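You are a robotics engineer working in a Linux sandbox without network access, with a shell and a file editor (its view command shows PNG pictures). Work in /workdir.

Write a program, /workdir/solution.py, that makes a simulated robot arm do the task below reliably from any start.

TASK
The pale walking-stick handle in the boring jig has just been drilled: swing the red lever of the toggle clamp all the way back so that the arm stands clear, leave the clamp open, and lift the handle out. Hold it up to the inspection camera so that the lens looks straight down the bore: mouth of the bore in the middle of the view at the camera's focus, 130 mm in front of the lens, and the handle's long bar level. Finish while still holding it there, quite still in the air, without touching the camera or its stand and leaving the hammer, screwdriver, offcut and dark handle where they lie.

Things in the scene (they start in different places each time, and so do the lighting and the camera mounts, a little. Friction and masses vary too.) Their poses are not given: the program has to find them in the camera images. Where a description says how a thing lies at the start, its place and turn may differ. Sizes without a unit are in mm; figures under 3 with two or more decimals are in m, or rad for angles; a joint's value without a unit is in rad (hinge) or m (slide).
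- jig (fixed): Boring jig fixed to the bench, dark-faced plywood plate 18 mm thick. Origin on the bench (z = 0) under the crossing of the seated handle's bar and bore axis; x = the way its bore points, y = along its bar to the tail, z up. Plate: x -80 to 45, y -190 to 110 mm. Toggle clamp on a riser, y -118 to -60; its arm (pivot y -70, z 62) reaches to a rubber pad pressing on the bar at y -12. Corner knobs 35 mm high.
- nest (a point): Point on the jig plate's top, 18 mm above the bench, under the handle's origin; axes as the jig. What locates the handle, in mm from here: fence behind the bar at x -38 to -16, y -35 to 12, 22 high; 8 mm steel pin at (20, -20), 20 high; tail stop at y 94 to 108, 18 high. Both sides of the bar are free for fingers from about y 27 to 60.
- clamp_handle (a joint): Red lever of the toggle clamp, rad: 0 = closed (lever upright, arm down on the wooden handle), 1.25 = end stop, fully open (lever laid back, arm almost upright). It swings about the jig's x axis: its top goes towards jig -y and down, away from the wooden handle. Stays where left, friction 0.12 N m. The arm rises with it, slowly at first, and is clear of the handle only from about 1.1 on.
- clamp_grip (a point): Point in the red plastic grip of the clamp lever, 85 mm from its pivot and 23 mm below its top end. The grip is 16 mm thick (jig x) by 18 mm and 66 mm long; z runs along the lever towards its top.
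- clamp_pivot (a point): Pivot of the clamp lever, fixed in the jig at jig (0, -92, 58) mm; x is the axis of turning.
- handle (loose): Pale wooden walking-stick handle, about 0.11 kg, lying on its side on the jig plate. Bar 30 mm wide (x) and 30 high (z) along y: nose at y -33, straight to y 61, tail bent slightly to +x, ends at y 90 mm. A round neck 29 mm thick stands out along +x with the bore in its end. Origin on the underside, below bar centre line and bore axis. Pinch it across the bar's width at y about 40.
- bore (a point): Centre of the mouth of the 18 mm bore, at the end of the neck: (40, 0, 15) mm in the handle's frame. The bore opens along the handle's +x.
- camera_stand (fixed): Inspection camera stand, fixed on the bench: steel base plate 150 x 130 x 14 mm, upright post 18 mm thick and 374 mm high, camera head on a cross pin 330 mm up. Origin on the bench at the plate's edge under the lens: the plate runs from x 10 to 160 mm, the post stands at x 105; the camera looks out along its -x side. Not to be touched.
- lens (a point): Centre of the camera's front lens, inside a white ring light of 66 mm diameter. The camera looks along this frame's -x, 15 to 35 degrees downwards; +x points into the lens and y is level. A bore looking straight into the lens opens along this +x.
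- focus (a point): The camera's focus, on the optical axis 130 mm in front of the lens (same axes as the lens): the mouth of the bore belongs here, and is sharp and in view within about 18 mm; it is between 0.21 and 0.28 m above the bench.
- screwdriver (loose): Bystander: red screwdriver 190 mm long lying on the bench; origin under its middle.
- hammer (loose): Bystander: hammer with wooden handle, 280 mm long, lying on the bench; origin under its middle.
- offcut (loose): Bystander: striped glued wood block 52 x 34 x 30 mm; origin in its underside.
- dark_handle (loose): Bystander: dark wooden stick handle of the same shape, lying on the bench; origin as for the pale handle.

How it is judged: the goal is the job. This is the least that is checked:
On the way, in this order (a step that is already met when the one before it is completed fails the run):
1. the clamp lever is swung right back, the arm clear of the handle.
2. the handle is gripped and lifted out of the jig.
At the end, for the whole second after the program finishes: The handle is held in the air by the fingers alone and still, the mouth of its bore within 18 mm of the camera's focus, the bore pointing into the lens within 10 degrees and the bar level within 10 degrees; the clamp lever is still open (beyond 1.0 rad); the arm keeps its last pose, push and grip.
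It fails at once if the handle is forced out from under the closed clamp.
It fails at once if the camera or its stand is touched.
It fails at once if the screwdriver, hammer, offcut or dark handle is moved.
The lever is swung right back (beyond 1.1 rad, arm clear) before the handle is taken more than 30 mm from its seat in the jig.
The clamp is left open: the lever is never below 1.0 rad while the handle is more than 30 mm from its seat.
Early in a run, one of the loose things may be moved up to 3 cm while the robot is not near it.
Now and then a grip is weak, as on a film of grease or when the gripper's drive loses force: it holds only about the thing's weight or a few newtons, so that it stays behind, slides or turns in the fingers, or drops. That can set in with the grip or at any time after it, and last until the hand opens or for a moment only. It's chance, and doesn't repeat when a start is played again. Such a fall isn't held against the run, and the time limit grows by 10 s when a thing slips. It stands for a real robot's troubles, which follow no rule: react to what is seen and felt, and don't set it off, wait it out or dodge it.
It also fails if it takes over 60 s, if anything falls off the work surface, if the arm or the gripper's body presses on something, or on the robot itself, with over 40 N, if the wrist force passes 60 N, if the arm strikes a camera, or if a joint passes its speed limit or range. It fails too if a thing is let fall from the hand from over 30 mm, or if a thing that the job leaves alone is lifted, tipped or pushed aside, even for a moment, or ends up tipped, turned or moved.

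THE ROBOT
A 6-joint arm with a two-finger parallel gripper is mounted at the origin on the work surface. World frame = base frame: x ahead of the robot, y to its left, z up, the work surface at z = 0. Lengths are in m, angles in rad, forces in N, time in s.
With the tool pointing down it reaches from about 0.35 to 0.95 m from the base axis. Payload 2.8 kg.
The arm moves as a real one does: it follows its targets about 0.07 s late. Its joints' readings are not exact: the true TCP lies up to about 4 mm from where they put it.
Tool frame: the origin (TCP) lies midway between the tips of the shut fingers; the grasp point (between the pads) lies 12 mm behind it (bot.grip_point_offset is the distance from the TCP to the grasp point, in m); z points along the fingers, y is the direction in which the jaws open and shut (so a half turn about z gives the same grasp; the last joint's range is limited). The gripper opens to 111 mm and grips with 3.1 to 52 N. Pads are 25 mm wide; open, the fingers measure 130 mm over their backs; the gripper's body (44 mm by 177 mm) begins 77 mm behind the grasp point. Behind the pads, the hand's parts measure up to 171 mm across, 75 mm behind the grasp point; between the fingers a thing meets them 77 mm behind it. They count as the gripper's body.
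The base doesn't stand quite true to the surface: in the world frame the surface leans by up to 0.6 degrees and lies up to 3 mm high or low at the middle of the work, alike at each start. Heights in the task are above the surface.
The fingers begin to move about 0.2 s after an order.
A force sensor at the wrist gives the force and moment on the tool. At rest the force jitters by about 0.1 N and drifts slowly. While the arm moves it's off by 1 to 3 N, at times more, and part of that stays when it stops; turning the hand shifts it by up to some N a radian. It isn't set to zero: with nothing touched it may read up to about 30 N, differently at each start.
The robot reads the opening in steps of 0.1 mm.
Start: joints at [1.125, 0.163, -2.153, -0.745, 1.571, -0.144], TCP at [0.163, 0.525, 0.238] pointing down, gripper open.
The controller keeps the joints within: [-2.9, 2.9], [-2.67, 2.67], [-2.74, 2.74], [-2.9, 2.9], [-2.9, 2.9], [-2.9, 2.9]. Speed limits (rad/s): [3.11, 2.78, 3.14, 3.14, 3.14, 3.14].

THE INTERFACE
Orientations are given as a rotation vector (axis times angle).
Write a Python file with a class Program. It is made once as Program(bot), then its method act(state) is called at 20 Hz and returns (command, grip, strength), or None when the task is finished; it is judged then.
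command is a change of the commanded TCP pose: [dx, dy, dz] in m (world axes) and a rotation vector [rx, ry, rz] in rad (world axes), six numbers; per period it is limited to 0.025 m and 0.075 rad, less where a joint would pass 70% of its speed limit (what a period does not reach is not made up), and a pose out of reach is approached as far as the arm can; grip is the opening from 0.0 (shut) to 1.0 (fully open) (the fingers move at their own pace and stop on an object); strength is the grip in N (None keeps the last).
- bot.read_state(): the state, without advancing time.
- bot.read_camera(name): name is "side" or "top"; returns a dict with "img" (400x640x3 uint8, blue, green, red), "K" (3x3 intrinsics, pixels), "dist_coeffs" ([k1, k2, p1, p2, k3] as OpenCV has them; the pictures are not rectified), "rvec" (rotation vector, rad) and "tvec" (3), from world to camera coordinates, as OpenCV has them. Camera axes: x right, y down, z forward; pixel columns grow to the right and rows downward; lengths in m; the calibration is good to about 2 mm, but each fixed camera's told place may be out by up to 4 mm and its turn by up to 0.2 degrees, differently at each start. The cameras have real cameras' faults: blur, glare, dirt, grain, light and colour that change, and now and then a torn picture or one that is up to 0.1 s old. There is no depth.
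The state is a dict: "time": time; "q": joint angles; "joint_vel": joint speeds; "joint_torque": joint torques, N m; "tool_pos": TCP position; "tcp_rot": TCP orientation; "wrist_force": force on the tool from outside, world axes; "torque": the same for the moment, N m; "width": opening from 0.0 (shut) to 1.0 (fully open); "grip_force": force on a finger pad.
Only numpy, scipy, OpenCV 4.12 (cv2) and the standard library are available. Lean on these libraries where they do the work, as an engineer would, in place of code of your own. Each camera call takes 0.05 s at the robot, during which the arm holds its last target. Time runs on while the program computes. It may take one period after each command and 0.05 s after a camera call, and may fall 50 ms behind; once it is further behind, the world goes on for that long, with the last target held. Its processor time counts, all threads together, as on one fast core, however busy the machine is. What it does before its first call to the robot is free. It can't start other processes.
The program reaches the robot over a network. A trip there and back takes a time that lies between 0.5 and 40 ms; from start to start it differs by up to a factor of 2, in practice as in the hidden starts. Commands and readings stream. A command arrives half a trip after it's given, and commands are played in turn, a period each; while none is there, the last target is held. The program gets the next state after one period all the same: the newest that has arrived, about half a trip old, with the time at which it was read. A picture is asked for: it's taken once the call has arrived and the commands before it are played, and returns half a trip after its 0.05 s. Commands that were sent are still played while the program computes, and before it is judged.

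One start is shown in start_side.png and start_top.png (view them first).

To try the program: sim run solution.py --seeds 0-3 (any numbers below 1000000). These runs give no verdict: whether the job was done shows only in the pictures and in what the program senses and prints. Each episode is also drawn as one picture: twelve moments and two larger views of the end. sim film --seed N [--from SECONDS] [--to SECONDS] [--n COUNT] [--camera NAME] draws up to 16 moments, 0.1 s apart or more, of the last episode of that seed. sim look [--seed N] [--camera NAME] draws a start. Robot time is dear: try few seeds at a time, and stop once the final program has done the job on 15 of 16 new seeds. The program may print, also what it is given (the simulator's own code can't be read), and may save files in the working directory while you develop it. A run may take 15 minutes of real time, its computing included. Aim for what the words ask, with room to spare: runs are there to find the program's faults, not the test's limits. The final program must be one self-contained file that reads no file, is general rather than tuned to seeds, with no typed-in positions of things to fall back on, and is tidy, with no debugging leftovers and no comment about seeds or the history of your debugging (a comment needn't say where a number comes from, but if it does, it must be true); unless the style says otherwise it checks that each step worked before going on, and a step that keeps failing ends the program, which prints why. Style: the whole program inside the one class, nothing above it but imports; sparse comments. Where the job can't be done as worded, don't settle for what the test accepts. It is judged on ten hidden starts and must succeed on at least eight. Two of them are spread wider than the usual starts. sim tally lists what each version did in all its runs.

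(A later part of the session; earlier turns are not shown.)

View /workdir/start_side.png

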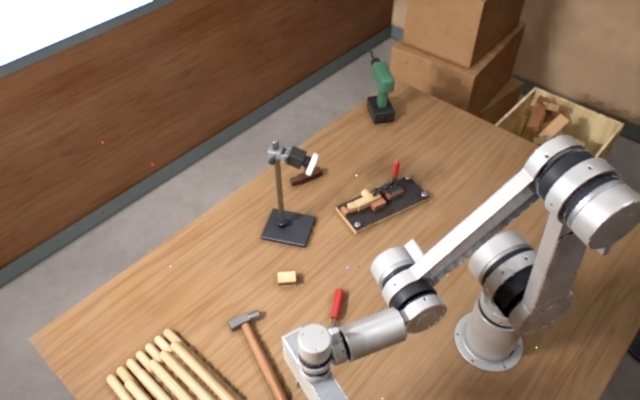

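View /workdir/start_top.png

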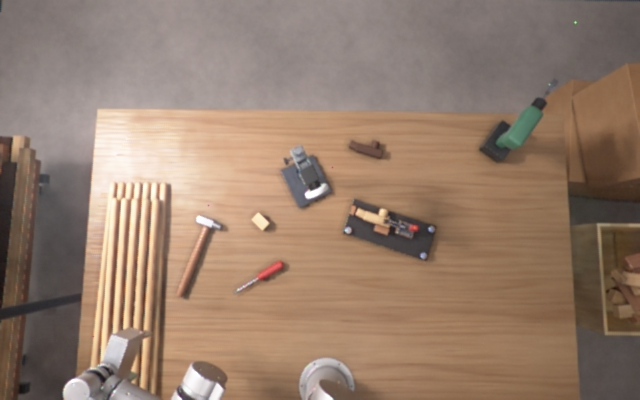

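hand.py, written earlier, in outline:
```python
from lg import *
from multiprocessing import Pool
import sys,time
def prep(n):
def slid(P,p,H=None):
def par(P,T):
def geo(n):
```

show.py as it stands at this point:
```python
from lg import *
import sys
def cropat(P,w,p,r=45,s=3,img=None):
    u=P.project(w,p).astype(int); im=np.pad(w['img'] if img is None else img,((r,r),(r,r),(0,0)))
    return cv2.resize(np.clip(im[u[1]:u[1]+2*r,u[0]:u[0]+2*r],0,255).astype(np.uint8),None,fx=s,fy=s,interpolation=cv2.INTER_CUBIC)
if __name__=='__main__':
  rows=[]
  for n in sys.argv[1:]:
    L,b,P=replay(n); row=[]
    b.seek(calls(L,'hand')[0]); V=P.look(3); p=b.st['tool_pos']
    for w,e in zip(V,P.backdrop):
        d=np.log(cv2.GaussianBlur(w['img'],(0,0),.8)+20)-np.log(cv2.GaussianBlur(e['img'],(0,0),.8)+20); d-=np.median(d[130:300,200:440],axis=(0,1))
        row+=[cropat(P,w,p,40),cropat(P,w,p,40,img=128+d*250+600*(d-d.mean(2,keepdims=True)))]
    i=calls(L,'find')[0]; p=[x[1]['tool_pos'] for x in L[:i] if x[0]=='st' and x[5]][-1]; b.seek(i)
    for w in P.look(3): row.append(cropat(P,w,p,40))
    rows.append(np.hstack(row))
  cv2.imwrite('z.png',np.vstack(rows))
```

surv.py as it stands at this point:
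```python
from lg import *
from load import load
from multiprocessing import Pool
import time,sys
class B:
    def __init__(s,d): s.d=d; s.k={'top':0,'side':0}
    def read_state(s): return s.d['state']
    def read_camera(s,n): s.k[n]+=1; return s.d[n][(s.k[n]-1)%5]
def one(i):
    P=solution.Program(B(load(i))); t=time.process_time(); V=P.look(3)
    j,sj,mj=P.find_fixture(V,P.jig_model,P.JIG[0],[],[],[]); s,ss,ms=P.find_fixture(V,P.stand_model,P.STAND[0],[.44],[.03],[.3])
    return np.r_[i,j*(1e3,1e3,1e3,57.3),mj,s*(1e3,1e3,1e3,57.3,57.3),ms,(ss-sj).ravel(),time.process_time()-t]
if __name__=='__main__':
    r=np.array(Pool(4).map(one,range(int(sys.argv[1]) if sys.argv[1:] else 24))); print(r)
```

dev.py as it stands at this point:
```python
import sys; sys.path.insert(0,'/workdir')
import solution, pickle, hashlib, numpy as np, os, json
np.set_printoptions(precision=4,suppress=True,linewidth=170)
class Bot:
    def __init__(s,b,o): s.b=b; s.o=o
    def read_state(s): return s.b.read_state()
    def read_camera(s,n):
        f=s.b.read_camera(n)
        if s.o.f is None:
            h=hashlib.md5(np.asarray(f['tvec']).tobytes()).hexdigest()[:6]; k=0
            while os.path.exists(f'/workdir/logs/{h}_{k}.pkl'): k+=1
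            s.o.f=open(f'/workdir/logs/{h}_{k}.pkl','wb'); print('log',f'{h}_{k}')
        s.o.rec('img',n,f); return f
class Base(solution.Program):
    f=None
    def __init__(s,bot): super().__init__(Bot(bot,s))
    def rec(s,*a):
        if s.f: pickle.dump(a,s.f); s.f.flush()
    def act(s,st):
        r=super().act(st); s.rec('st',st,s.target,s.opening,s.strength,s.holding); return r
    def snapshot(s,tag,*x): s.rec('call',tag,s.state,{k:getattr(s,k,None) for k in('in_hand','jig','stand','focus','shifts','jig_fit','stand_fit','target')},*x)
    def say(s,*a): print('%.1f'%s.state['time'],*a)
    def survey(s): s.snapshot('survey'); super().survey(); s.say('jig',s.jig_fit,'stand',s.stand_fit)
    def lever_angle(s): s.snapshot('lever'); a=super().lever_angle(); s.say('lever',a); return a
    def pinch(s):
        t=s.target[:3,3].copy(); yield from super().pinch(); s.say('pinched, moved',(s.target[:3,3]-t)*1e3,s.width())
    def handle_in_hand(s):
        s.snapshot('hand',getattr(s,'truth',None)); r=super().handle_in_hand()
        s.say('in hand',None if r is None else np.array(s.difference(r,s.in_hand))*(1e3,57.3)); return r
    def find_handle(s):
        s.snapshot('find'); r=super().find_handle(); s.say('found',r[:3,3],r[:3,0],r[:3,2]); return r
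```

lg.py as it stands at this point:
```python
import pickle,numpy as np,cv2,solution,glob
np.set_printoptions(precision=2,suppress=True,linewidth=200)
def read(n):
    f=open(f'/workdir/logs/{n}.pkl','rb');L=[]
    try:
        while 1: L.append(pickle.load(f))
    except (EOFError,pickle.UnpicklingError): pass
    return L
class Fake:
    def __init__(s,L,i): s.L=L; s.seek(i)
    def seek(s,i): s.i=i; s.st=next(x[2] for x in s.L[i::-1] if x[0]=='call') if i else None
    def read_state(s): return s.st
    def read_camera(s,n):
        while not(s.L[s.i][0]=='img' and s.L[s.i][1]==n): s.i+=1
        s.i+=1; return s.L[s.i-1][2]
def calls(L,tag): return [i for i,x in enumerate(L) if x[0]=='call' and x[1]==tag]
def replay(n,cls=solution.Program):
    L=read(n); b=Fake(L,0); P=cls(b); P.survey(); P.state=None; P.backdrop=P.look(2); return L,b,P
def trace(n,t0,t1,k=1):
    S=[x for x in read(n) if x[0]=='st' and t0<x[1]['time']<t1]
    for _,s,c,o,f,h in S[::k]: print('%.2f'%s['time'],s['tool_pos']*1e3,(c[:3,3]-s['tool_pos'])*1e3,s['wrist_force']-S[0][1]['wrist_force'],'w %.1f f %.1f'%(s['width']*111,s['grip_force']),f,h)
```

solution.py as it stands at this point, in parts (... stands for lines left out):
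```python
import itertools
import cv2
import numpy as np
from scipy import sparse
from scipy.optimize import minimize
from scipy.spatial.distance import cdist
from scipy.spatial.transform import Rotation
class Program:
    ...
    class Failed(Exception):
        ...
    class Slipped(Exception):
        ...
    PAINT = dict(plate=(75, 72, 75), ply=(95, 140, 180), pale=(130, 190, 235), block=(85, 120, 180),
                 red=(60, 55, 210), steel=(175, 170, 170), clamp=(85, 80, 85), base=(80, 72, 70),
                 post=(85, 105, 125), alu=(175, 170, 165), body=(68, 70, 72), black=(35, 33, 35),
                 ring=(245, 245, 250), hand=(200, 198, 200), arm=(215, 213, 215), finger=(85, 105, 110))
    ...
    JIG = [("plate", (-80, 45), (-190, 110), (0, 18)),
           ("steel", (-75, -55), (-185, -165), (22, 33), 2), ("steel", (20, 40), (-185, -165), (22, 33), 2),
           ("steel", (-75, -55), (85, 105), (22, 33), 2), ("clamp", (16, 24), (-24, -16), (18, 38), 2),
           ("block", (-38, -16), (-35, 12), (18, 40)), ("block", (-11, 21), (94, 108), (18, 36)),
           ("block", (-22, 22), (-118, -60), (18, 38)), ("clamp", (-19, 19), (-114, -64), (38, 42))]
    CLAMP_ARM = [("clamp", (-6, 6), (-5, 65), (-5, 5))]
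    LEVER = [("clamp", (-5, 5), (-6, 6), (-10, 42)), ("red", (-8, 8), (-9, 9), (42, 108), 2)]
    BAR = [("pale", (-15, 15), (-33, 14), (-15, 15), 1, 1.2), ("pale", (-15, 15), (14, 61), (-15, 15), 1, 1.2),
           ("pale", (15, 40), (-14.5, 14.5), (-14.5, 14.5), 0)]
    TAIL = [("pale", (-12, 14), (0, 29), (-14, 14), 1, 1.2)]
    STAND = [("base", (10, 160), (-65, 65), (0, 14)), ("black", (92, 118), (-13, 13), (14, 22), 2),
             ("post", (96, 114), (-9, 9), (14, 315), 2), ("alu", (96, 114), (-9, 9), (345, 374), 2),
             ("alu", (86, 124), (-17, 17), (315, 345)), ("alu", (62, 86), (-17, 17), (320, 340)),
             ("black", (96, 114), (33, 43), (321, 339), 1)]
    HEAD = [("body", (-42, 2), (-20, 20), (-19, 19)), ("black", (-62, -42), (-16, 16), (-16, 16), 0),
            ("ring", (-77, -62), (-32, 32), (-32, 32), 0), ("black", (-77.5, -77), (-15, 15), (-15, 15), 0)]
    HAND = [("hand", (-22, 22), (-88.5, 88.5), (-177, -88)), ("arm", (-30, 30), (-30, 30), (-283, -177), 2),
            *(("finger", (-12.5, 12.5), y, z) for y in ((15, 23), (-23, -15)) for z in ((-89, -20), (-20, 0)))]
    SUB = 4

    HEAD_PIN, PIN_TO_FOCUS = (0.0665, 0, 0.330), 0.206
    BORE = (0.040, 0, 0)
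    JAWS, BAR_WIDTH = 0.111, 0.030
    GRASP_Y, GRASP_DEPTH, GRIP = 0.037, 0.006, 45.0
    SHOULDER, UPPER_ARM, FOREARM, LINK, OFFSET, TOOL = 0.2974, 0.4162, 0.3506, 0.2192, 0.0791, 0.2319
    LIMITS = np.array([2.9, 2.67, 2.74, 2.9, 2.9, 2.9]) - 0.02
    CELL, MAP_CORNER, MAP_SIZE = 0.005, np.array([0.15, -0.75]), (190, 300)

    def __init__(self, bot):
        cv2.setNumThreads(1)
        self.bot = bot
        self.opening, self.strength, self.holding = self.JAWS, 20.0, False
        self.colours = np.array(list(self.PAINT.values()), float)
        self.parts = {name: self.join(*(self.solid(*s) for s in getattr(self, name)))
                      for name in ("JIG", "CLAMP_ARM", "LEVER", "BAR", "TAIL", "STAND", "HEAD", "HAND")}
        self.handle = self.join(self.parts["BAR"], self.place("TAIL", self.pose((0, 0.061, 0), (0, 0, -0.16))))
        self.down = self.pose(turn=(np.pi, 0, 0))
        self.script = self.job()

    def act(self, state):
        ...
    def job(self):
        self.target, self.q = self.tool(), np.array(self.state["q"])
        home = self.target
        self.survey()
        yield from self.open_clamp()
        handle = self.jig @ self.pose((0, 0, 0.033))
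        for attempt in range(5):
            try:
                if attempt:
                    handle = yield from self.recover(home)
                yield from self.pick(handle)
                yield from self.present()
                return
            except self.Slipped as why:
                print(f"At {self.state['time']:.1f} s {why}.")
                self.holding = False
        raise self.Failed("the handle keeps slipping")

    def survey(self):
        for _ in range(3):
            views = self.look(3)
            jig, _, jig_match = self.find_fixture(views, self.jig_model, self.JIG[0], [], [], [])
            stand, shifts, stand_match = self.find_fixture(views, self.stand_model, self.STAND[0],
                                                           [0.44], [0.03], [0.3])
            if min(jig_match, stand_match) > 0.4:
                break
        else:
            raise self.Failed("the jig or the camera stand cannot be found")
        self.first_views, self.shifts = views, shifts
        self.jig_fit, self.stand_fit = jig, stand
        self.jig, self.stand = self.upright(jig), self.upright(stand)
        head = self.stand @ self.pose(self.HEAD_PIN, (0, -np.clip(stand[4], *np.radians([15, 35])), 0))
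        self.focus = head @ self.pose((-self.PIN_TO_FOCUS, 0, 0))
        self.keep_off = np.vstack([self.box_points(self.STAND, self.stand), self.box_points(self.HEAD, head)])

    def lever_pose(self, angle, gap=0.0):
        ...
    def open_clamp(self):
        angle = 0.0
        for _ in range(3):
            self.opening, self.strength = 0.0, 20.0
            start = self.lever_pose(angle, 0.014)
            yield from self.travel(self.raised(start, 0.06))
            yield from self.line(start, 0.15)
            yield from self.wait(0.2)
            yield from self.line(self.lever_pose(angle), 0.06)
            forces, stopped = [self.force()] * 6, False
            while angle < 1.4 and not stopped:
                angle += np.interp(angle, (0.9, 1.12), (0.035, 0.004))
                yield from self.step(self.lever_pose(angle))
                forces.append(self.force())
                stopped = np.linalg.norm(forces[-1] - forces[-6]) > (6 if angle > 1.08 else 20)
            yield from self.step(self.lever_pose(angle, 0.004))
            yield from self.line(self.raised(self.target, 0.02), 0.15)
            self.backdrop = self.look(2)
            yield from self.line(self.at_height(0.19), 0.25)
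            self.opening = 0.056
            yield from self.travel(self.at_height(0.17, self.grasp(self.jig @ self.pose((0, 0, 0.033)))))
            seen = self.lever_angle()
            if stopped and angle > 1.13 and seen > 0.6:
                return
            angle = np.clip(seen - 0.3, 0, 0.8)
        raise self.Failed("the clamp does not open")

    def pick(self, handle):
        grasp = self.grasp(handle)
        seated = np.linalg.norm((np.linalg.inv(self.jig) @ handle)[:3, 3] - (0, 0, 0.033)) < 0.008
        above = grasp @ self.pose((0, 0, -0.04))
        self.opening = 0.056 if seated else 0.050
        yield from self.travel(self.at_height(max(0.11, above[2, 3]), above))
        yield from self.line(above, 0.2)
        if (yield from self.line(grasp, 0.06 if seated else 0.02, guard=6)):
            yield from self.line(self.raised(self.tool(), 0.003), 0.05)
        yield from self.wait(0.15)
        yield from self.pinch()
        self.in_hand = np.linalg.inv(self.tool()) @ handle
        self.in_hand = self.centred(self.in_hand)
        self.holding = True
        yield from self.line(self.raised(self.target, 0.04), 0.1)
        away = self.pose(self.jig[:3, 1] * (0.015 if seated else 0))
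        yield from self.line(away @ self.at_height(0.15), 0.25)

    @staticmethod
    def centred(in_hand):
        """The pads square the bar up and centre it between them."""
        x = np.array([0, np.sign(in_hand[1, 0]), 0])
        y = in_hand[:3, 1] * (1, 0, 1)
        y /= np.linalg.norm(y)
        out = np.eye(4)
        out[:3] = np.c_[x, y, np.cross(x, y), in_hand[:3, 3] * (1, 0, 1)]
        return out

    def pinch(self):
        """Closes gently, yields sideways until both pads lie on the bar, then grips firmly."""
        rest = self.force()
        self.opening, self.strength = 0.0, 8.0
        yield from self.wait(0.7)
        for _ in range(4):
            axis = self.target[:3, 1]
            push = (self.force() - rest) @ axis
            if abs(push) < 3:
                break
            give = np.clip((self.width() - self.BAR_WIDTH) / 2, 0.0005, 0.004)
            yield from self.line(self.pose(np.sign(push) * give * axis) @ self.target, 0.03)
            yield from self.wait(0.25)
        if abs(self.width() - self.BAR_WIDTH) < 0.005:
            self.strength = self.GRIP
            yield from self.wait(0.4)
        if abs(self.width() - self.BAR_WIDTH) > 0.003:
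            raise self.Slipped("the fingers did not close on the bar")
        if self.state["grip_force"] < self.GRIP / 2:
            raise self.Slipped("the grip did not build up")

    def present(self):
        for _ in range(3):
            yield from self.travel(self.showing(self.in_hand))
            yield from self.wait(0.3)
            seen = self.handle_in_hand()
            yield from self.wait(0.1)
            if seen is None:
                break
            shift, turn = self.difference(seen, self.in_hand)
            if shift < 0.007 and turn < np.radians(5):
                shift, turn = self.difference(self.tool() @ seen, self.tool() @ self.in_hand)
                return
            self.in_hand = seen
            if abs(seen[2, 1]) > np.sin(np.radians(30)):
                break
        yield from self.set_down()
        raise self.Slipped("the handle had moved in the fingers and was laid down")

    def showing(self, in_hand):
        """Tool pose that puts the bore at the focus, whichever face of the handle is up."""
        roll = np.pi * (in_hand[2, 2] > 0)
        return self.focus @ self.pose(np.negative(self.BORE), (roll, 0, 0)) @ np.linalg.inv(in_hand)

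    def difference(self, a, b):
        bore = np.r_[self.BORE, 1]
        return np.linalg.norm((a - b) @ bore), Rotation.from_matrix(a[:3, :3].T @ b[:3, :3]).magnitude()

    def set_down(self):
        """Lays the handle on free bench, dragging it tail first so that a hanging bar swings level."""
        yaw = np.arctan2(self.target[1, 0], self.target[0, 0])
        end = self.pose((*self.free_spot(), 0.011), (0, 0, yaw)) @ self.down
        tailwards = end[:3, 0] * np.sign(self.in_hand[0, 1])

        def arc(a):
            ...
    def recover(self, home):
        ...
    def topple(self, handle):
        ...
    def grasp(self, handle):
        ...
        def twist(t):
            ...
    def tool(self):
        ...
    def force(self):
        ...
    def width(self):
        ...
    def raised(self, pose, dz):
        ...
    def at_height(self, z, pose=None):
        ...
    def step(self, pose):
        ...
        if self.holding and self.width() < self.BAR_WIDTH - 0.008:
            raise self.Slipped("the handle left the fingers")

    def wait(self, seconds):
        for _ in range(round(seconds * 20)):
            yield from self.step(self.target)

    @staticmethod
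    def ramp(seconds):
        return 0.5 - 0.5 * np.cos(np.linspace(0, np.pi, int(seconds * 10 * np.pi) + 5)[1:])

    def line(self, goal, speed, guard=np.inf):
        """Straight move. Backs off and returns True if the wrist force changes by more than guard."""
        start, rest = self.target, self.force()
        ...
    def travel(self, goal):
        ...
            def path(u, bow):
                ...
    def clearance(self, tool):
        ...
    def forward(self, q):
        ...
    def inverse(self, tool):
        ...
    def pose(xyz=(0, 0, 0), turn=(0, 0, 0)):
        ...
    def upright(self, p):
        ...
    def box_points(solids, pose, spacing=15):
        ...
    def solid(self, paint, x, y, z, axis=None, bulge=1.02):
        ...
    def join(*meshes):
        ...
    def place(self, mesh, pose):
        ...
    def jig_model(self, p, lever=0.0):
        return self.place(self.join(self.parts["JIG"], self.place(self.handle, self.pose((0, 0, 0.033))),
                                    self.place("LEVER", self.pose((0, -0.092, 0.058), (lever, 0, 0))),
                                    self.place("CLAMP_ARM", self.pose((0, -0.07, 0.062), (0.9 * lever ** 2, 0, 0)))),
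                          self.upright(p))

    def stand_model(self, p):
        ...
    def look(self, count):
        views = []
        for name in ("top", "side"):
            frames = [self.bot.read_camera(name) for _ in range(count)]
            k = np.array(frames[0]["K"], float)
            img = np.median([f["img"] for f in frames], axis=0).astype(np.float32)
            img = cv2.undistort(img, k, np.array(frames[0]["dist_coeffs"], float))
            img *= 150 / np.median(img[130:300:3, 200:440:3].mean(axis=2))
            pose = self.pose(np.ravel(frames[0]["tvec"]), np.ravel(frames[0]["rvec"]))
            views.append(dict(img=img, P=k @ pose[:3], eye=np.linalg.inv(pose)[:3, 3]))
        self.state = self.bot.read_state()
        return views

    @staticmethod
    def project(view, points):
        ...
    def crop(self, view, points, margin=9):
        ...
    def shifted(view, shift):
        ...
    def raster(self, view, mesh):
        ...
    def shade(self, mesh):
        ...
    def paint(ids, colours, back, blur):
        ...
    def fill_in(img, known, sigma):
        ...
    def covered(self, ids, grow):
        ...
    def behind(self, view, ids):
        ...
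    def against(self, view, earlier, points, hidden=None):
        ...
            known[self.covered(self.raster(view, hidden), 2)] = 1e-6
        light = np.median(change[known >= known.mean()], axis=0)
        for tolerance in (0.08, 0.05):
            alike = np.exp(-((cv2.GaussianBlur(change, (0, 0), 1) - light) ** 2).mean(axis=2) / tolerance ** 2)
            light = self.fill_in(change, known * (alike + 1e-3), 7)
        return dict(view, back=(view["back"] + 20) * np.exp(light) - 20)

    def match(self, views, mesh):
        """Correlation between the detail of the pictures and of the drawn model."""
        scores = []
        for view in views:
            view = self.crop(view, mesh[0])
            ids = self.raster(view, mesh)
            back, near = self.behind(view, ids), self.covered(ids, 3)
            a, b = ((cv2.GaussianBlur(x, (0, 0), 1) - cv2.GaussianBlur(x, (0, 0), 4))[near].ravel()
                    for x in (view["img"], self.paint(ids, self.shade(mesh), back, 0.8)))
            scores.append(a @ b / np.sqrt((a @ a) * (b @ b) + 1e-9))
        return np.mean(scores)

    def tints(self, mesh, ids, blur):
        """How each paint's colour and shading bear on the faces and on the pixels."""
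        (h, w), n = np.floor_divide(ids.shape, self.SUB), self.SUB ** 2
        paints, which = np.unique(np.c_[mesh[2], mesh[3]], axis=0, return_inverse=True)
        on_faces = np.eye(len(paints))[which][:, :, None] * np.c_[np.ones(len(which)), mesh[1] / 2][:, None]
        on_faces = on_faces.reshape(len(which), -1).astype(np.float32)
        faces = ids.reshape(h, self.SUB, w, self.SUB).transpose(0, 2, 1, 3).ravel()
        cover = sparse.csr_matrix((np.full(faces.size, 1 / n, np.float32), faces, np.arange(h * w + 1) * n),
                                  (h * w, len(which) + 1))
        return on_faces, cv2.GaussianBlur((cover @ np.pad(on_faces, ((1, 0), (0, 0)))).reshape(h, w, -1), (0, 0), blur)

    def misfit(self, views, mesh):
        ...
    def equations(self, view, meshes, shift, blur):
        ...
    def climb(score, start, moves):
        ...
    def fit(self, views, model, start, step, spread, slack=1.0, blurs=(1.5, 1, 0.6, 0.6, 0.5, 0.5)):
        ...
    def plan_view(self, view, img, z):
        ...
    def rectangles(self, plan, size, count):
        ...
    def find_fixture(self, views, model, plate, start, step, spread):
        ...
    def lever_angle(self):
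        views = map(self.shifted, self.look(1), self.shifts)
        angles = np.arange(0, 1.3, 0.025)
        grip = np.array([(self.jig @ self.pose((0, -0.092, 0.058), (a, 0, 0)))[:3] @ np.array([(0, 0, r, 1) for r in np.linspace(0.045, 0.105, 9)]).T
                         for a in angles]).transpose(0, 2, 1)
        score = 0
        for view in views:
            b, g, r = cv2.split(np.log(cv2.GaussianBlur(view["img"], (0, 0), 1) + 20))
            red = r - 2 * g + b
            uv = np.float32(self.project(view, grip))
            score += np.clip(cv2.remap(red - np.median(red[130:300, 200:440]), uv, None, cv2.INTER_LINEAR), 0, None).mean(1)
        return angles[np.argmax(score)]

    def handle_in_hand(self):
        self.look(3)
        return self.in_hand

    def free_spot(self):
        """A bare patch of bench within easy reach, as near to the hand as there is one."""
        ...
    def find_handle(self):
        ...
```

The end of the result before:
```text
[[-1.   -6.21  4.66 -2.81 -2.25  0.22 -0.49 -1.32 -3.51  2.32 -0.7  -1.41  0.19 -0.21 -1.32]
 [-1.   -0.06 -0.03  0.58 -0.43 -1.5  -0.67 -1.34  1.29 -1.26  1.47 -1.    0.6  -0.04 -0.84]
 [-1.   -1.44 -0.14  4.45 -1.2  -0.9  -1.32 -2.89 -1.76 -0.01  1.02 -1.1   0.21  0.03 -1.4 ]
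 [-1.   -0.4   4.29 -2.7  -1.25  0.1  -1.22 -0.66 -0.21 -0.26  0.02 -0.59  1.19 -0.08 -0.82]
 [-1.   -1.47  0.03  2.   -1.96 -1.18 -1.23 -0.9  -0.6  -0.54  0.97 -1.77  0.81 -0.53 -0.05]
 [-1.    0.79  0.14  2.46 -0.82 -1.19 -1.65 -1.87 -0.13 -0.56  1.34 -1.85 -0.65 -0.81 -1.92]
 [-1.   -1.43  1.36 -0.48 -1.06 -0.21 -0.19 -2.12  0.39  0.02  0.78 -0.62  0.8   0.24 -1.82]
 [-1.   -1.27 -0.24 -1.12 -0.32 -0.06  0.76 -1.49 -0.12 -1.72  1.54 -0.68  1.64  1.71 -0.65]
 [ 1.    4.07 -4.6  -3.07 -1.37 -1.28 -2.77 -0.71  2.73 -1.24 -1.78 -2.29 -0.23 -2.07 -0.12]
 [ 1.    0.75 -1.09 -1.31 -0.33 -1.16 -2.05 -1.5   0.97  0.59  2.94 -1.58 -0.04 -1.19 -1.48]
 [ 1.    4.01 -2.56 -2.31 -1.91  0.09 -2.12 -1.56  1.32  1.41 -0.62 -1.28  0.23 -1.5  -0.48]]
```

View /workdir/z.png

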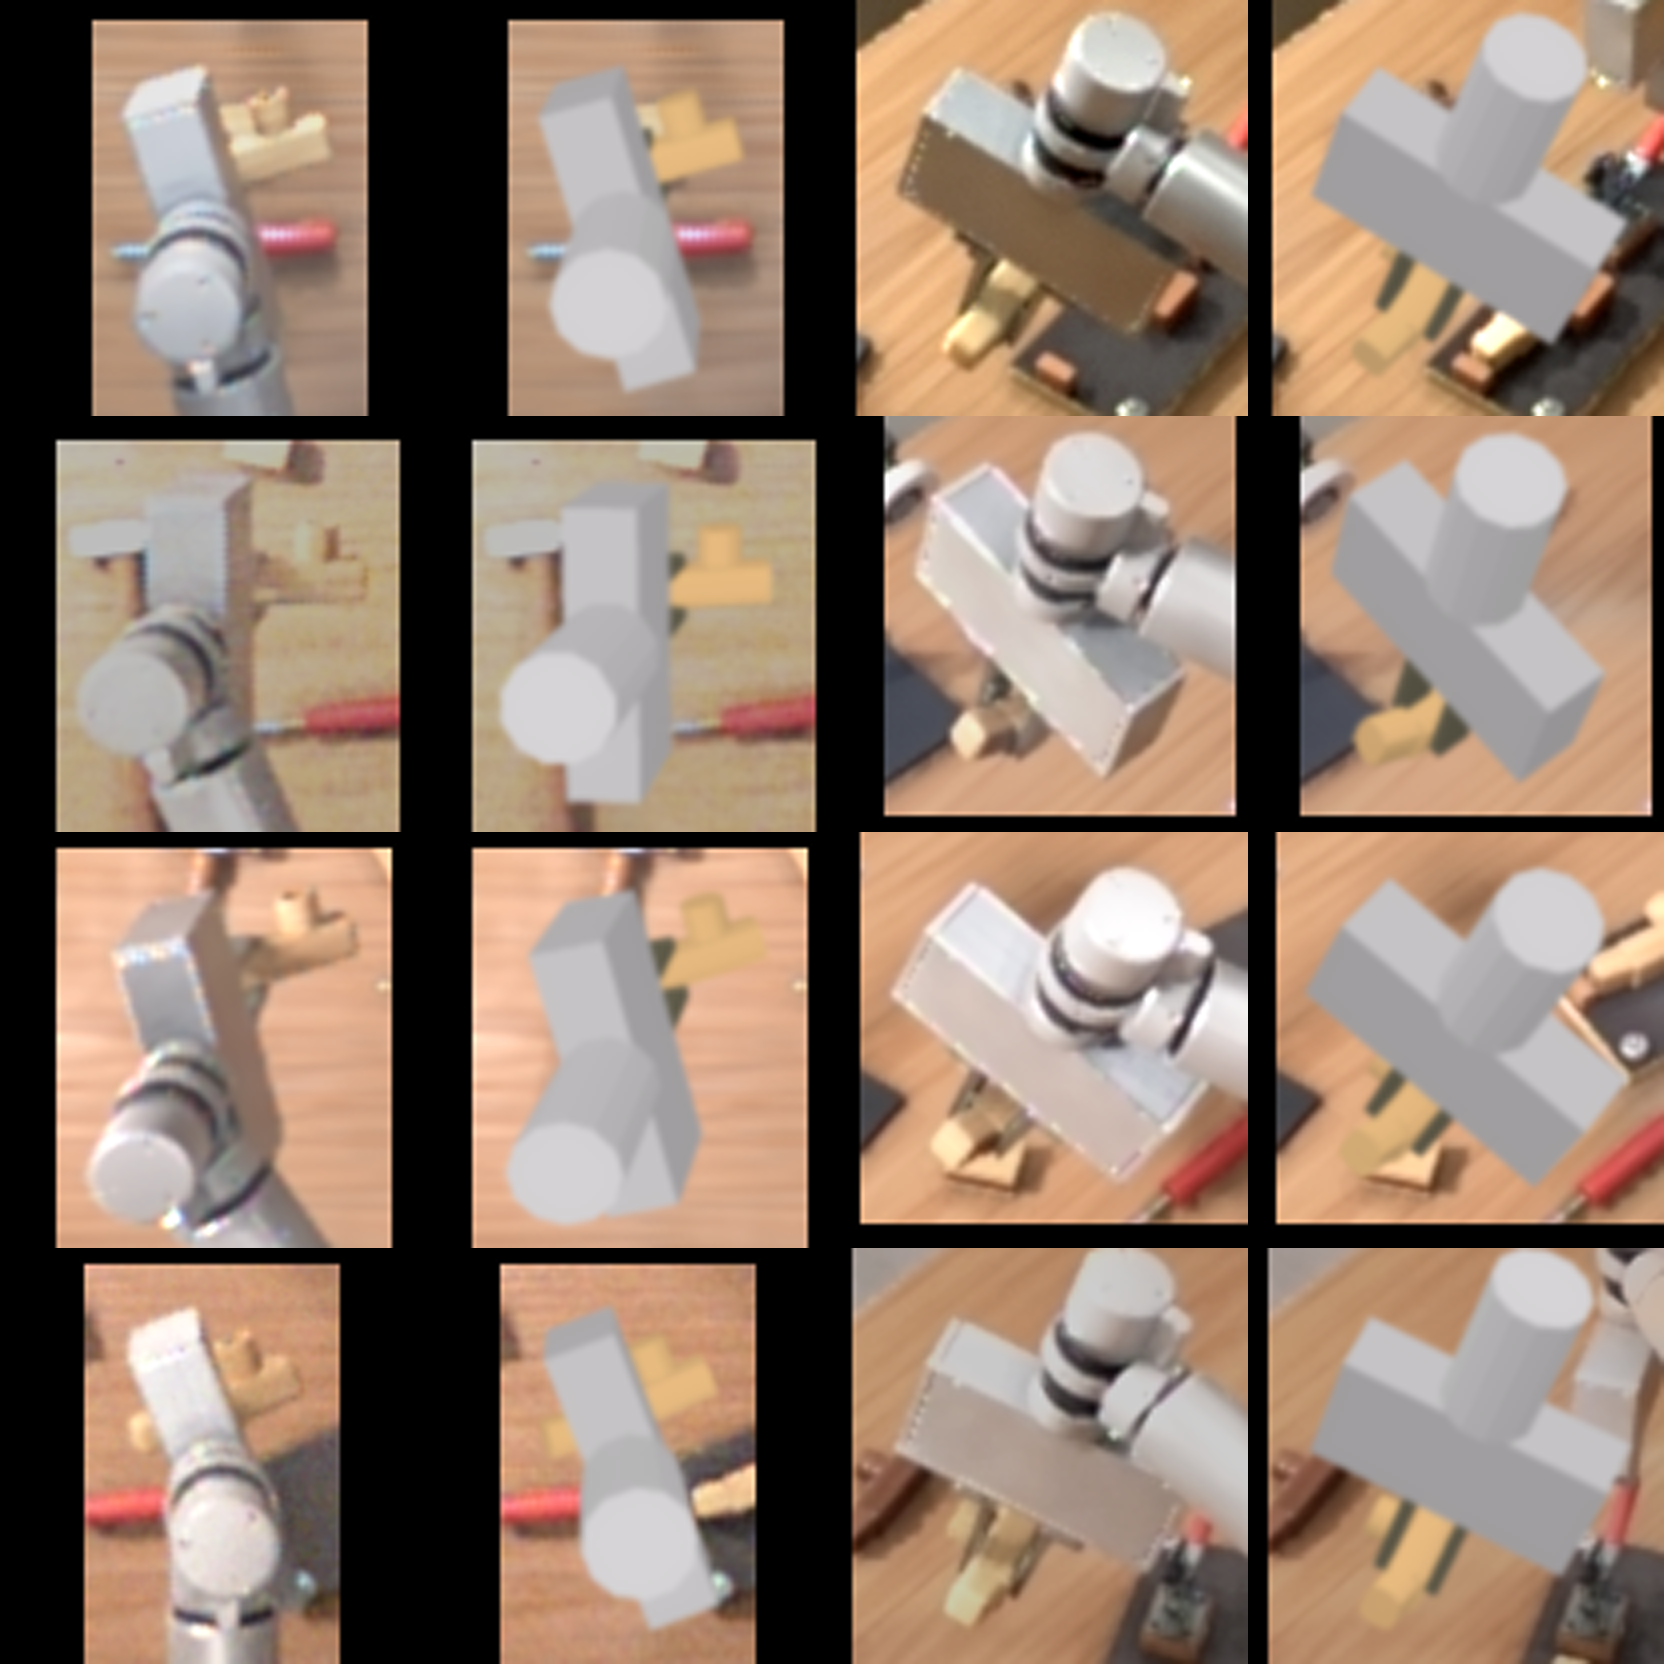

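```bash
cd /workdir; export OMP_NUM_THREADS=1 OPENBLAS_NUM_THREADS=1; python3 - <<'E'
s=open('solution.py').read()
def rep(a,b):
    global s
    assert s.count(a)==1,a
    s=s.replace(a,b)
def between(a,b,new):
    global s
    i=s.index(a); j=s.index(b,i) if b else len(s); s=s[:i]+new+s[j:]
rep('(-177, -88)), ("arm", (-30, 30), (-30, 30), (-283, -177), 2)','(-180, -90)), ("arm", (-30, 30), (-30, 30), (-286, -180), 2)')
rep("        handle = self.jig @ self.pose((0, 0, 0.033))\n","        handle = self.seat\n")
rep("""        self.first_views, self.shifts = views, shifts
""","""        self.shifts = shifts
""")
rep("""        head = self.stand @""","""        self.seat = self.jig @ self.pose(self.SEAT)
        self.first_views = self.without_handle(list(map(self.shifted, views, shifts)))
        head = self.stand @""")
rep("    BORE = (0.040, 0, 0)\n","    SEAT, BORE = (0, 0, 0.033), (0.040, 0, 0)\n")
rep("self.place(self.handle, self.pose((0, 0, 0.033)))","self.place(self.handle, self.pose(self.SEAT))")
rep("self.grasp(self.jig @ self.pose((0, 0, 0.033)))","self.grasp(self.seat)")
rep("self.backdrop = self.look(2)","self.backdrop = self.without_handle(self.look(2))")
rep("        self.opening, self.strength, self.holding = self.JAWS, 20.0, False\n","        self.opening, self.strength, self.holding = self.JAWS, 20.0, False\n        self.shifts = np.zeros((2, 2))\n")
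rep("self.without_handle(list(map(self.shifted, views, shifts)))","self.without_handle(list(map(self.shifted, views, shifts)))")
rep("        return views\n\n    @staticmethod\n    def project","        return list(map(self.shifted, views, self.shifts))\n\n    @staticmethod\n    def project")
rep("views = map(self.shifted, self.look(1), self.shifts)","views = self.look(1)")
between("    def pick(","    @staticmethod\n    def centred",'''    def pick(self, handle):
        seated, grasp = handle is self.seat, self.grasp(handle)
        above, opening = grasp @ self.pose((0, 0, -0.035)), 0.056 if seated else 0.050
        self.opening = opening
        yield from self.travel(self.at_height(max(0.12, above[2, 3]), above))
        yield from self.line(above, 0.2)
        yield from self.line(grasp, 0.06 if seated else 0.02, guard=6)
        yield from self.wait(0.15)
        for _ in range(3):
            yield from self.pinch()
            if self.firm():
                break
            print(f"At {self.state['time']:.1f} s the grip is weak: gripping afresh.")
            self.opening, self.strength = opening, 20.0
            yield from self.wait(0.6)
        else:
            raise self.Slipped("the grip did not build up")
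        self.in_hand, self.holding = self.centred(np.linalg.inv(self.tool()) @ handle), True
        rest = self.target
        yield from self.line(self.raised(rest, 0.035), 0.1)
        if not self.firm():
            self.strength = 8.0
            yield from self.line(self.raised(rest, 0.002), 0.04, guard=6)
            raise self.Slipped("the grip weakened and the handle was put back")
        away = self.pose(self.jig[:3, 1] * (0.015 if seated else 0))
        yield from self.line(away @ self.at_height(0.16), 0.25)

    def firm(self):
        return self.state["grip_force"] > self.GRIP / 2

''')
rep('''        if self.state["grip_force"] < self.GRIP / 2:
            raise self.Slipped("the grip did not build up")
''','')
between("    def present(","    def showing",'''    def present(self):
        """The cameras see little of a slip at the focus, so a doubt there is settled side-on."""
        allowed = np.array([0.008, np.radians(8)])
        for _ in range(3):
            yield from self.travel(self.showing(self.in_hand))
            yield from self.wait(0.2)
            slip = self.slip_in_hand()
            yield from self.wait(0.05)
            if not self.firm():
                break
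            if np.all(slip < allowed):
                return
            allowed = slip + (0.008, np.radians(10))
            yield from self.travel(self.side_on())
            yield from self.wait(0.2)
            if np.any(self.slip_in_hand() > (0.009, np.radians(6.5))):
                break
        yield from self.set_down()
        raise self.Slipped("the handle was not held well and was laid down")

    def side_on(self):
        """Upright tool pose with the bar across the side camera's line of sight and the bore turned away."""
        at = self.target[:3, 3]
        dx, dy, _ = at - self.first_views[1]["eye"]
        yaw = np.arctan2(dy, dx) + np.pi / 2 * np.sign(self.in_hand[1, 0])
        return self.pose((at[0], at[1], 0.18), (0, 0, yaw)) @ self.down

''')
between("    def match(","    def tints(",'''    def match(self, views, mesh):
        """Correlation between the detail of the pictures and of the drawn model."""
        scores = []
        for view in views:
            view = self.crop(view, mesh[0])
            ids = self.raster(view, mesh)
            back, near = self.behind(view, ids), self.covered(ids, 3)
            pair = view["img"], self.paint(ids, self.shade(mesh), back, 0.8)
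            if "back" in view:
                pair = [np.maximum((x - back).mean(axis=2), 0) for x in pair]
            a, b = ((cv2.GaussianBlur(x, (0, 0), 1) - cv2.GaussianBlur(x, (0, 0), 4))[near].ravel() for x in pair)
            scores.append(a @ b / np.sqrt((a @ a) * (b @ b) + 1e-9))
        return np.mean(scores)

''')
between("    def handle_in_hand(",None,'''    def without_handle(self, views):
        """Paints the seated handle out, so that the views can serve as backgrounds."""
        handle = self.place(self.handle, self.seat)
        for view in views:
            part = self.crop(view, handle[0])
            part["img"][self.covered(self.raster(part, handle), 1)] = np.percentile(part["img"], 25, axis=(0, 1))
        return views

    def slip_in_hand(self):
        """How far the handle has slid and turned between the pads since it was gripped."""
        views, tool = self.look(3), self.tool()
        hand, pads = self.place("HAND", tool), self.pose((0, 0, -0.01))
        sense = np.sign(self.in_hand[0, 1])

        def model(p):
            moved = self.pose((p[0], 0, p[1])) @ pads @ self.pose(turn=(0, sense * p[2], 0)) @ np.linalg.inv(pads)
            return self.join(hand, self.place(self.handle, tool @ moved @ self.in_hand))

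        def score(p):
            return -self.misfit(views, model(p)) - 10 * (p[0] ** 2 + min(p[1], 0) ** 2) / 0.003 ** 2

        reach = self.box_points([("pale", (-80, 80), (-50, 50), (-40, 70))], tool, 200)
        views = [self.against(view, earlier, np.vstack([reach, self.box_points(self.HAND[:1], tool, 200)]), hand)
                 for view, earlier in zip(views, self.backdrop)]
        _, shifts = self.fit(views, model, np.zeros(3), [0.002, 0.002, 0.05], [0.01, 0.01, 0.2], slack=1.5)
        views = [self.crop(view, reach, 0) for view in map(self.shifted, views, shifts)]
        guesses = [np.array([along, down, turn]) for turn in np.radians([-10, 0, 10, 20, 30, 45, 60, 75, 90])
                   for along, down in ((0, 0), (0, 0.008), (0.004, 0.002), (-0.004, 0.002))]
        p = self.climb(score, max(guesses, key=score), np.diag([0.004, 0.004, 0.1]))
        self.last_p = p
        return np.array([np.hypot(*p[:2]), abs(p[2])])

    def free_spot(self):
        """A bare patch of bench within easy reach, as near to the hand as there is one."""
        bare = 1
        for view in self.first_views:
            plan = np.log(self.plan_view(view, cv2.GaussianBlur(view["img"], (0, 0), 1), 0.01) + 20)
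            plan = np.uint8(np.clip(110 * (plan - 3.5), 0, 255))
            odd = cv2.absdiff(plan, cv2.medianBlur(plan, 31)).max(axis=2)
            bare &= odd < np.clip(3.0 * cv2.medianBlur(odd, 41) + 3, 0, 22)
        room = cv2.distanceTransform(np.uint8(bare), cv2.DIST_L2, 5).ravel() * self.CELL
        self.dbg = bare
        spots = self.MAP_CORNER + self.CELL * np.indices(bare.shape)[::-1].reshape(2, -1).T
        radius = np.linalg.norm(spots, axis=1)
        usable = (radius > 0.45) & (radius < 0.75) & (spots[:, 0] > 0.3)
        usable[usable] = cdist(spots[usable], self.keep_off[::10, :2]).min(axis=1) > 0.16
        score = np.minimum(room, 0.11) - 0.05 * np.linalg.norm(spots - self.target[:2, 3], axis=1)
        return spots[usable][score[usable].argmax()]

    def find_handle(self):
        """Looks for a bar that has grown lighter since the start, and works out how it lies."""
        for _ in range(3):
            views, gains = self.look(3), []
            for view, earlier in zip(views, self.first_views):
                gain = cv2.GaussianBlur(np.log(view["img"] + 20) - np.log(earlier["img"] + 20), (0, 0), 1).mean(axis=2)
                gain -= cv2.blur(np.clip(gain, *(np.median(gain) + (-0.1, 0.1))), (41, 41))
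                gains.append(np.tanh(np.maximum(gain, 0) / (2 * cv2.blur(np.minimum(abs(gain), 0.1), (41, 41)) + 0.01)))
            places = [(self.seat @ (0, 0.028, 0, 1), self.jig_fit[3])]
            for z in (0.015, 0.033):
                plan = sum(self.plan_view(view, gain, z + 0.012) for view, gain in zip(views, gains))
                places += [((*xy, z), yaw) for xy, yaw in self.rectangles(plan, (0.03, 0.12), 2)]
            score, handle = max((self.lie_of_handle(views, *place) for place in places), key=lambda found: found[0])
            if score > 0.45:
                shift, turn = self.difference(handle, self.seat)
                return self.seat if shift < 0.005 and turn < 0.12 else handle
        raise self.Failed("the handle cannot be found")

    def lie_of_handle(self, views, centre, yaw):
        """Score and pose of the handle that best explains the pictures around a place."""
        around = self.box_points([("pale", (-90, 90), (-90, 90), (-20, 50))], self.pose(centre[:3]), 200)
        views = [self.against(view, earlier, around) for view, earlier in zip(views, self.first_views)]
        rests = [self.pose(turn=(0, roll, 0)) for roll in (0, np.pi, -np.pi / 2)]
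        rests.append(self.pose((0, 0, 0.016), (-0.3, 0, 0)) @ self.pose(turn=(0, np.pi / 2, 0)))

        def posed(p, rest):
            return self.upright(p) @ self.pose(turn=(p[4], p[5], 0)) @ rest @ self.pose((0, -0.028, 0))

        def score(p, rest):
            odd = ((p[2] - centre[2]) / 0.02) ** 2 + (p[4] / 0.3) ** 2 + (p[5] / 0.15) ** 2
            return self.match(views, self.place(self.handle, posed(p, rest))) - 0.03 * odd

        moves = np.diag([0.006, 0.006, 0.006, 0.1, 0.12, 0.12])
        tries = [(np.r_[centre[:3], yaw + turn, 0, 0], rest) for turn in (0, np.pi) for rest in rests]
        tries.sort(key=lambda t: -score(*t))
        if score(*tries[0]) > 0.3:
            tries = [(self.climb(lambda p: score(p, rest), p, moves[[0, 1, 3]]), rest) for p, rest in tries[:3]]
            p, rest = max(tries, key=lambda t: score(*t))
            tries = [(self.climb(lambda p: score(p, rest), p, moves), rest)]
        return score(*tries[0]), posed(*tries[0])
''')
open('solution.py','w').write(s)
s=open('dev.py').read()
s=s.replace("""    def handle_in_hand(s):
        s.snapshot('hand',getattr(s,'truth',None)); r=super().handle_in_hand()
        s.say('in hand',None if r is None else np.array(s.difference(r,s.in_hand))*(1e3,57.3)); return r
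""","""    def slip_in_hand(s):
        s.snapshot('hand',getattr(s,'truth',None)); r=super().slip_in_hand()
        s.say('in hand',(r*(1e3,57.3)).round(1)); return r
""")
open('dev.py','w').write(s)
s=open('lg.py').read()
s=s.replace("P.backdrop=P.look(2)","P.backdrop=P.without_handle(P.look(2))")
open('lg.py','w').write(s)
E
cat > hand4.py <<'E'
from hand import *
from show import cropat
def est(n):
    L,b,P,truth=prep(n); t=time.process_time(); r=P.slip_in_hand(); sg=np.sign(P.in_hand[0,1]); u=np.array([1e3*sg,1e3,57.3])
    o=f"{n} truth {par(P,truth)*u*(1,1,sg)} est {P.last_p*u} {time.process_time()-t:.2f}"; row=None
    if calls(L,'find'):
        i=calls(L,'find')[0]; b.seek(i); t=time.process_time(); ol=P.lie_of_handle; sc=[]
        def f(*a): r=ol(*a); sc.append(r[0]); return r
        P.lie_of_handle=f; H=P.find_handle(); o+=f" find {H[:3,3]*1e3} up {np.degrees(np.arcsin(H[2,:2]))} {np.round(sc,2).tolist()} {time.process_time()-t:.2f}"
        b.seek(i); row=[]
        for v in P.look(3):
            c=(H@(0,.028,0,1))[:3]; im=cropat(P,v,c,30,5); u=P.project(v,c).astype(int)
            ids=P.raster(v,P.place(P.handle,H))[(u[1]-30)*4:(u[1]+30)*4,(u[0]-30)*4:(u[0]+30)*4]
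            cs,_=cv2.findContours(cv2.resize(np.uint8(ids>0),im.shape[1::-1]),0,1); cv2.drawContours(im,cs,-1,(255,0,0),1); row.append(im)
        row=np.hstack(row)
    return o,row
if __name__=='__main__':
    np.set_printoptions(precision=1)
    r=Pool(4).map(est,N); print('\n'.join(x[0] for x in r)); r=[x[1] for x in r if x[1] is not None]; r+=[r[0]*0]*(-len(r)%3)
    cv2.imwrite('z.png',np.vstack([np.hstack(r[i:i+3]) for i in range(0,len(r),3)]))
E
python3 hand4.py; cat > spot.py <<'E'
from surv import *
def one(i):
    P=solution.Program(B(load(i))); P.survey(); P.target=P.focus; p=P.free_spot(); v=P.first_views[0]
    im=np.clip(P.plan_view(v,v['img'],.01),0,255).astype(np.uint8); im[P.dbg==0]//=2
    cv2.circle(im,tuple(((p-P.MAP_CORNER)/P.CELL).astype(int).tolist()),20,(255,0,0),1); return np.rot90(im,1)
r=Pool(4).map(one,range(24)); cv2.imwrite('z2.png',np.vstack([np.hstack(r[i:i+6]) for i in range(0,24,6)]))
E
python3 spot.py
```

View /workdir/z.png

View /workdir/z2.png

```text
6df7c8_0 truth [-0.3  0.3  0.1] est [-5.3 -0.7  0.1] 0.54
b6d585_0 truth [-0.4  0.3 -0.1] est [-2.6  3.3 15.2] 0.48
5795ec_0 truth [-0.8  0.3  0.1] est [ 0.4 -0.5  4.3] 0.50
6d36f8_0 truth [-0.3  0.4 10.1] est [-2.8  2.8 16.5] 0.64 find [ 657.  -323.    20.7] up [-0.1 -1. ] [-0.22, 0.95, 0.71, 0.95, 0.71] 1.18
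5bb93d_0 truth [-1.6  5.5 19.9] est [-8.3 19.7 36.6] 0.55 find [505.   37.8  11.4] up [-0.8  1.3] [-0.2, 0.94, 0.93, 0.9, 0.91] 1.12
183df6_0 truth [-10.4   0.6   0.1] est [-3.3  3.4 30.4] 0.54 find [410.5 237.9  24.1] up [-2.9  2.9] [-0.24, 0.86, 0.73, 0.87, 0.7] 1.17
5f5228_0 truth [ 3.5  5.6 35.1] est [ 0.2  5.9 36.7] 0.53 find [580.   58.7  16. ] up [ 0.7 -2.3] [-0.22, 0.87, 0.81, 0.85, 0.85] 1.18
d8dd49_0 truth [0.4 5.6 8.1] est [-3.5  4.2  5.9] 0.55 find [527.3  35.6  11.5] up [-0.5 -2.8] [-0.22, 0.92, 0.52, 0.51, 0.89] 1.20
69e5d0_0 truth [ 5.9  6.2 45.1] est [ 3.9  7.6 47.4] 0.59 find [ 384.8 -277.2   13.8] up [-2. -2.] [-0.27, 0.93, 0.75, 0.9, 0.89] 1.14
d672e0_0 truth [ 4.3  1.5 15.1] est [ 0.6  2.2 22.2] 0.54 find [ 677.6 -282.8   16. ] up [-2.2 -0.8] [-0.21, 0.96, 0.83, 0.94, 0.95] 1.14
364da0_0 truth [-2.4  7.3 24.9] est [-5.6  6.1 32.5] 0.58 find [380.3 269.9  13.6] up [1.2 2.1] [-0.18, 0.91, 0.46, 0.72, 0.46] 1.15
```

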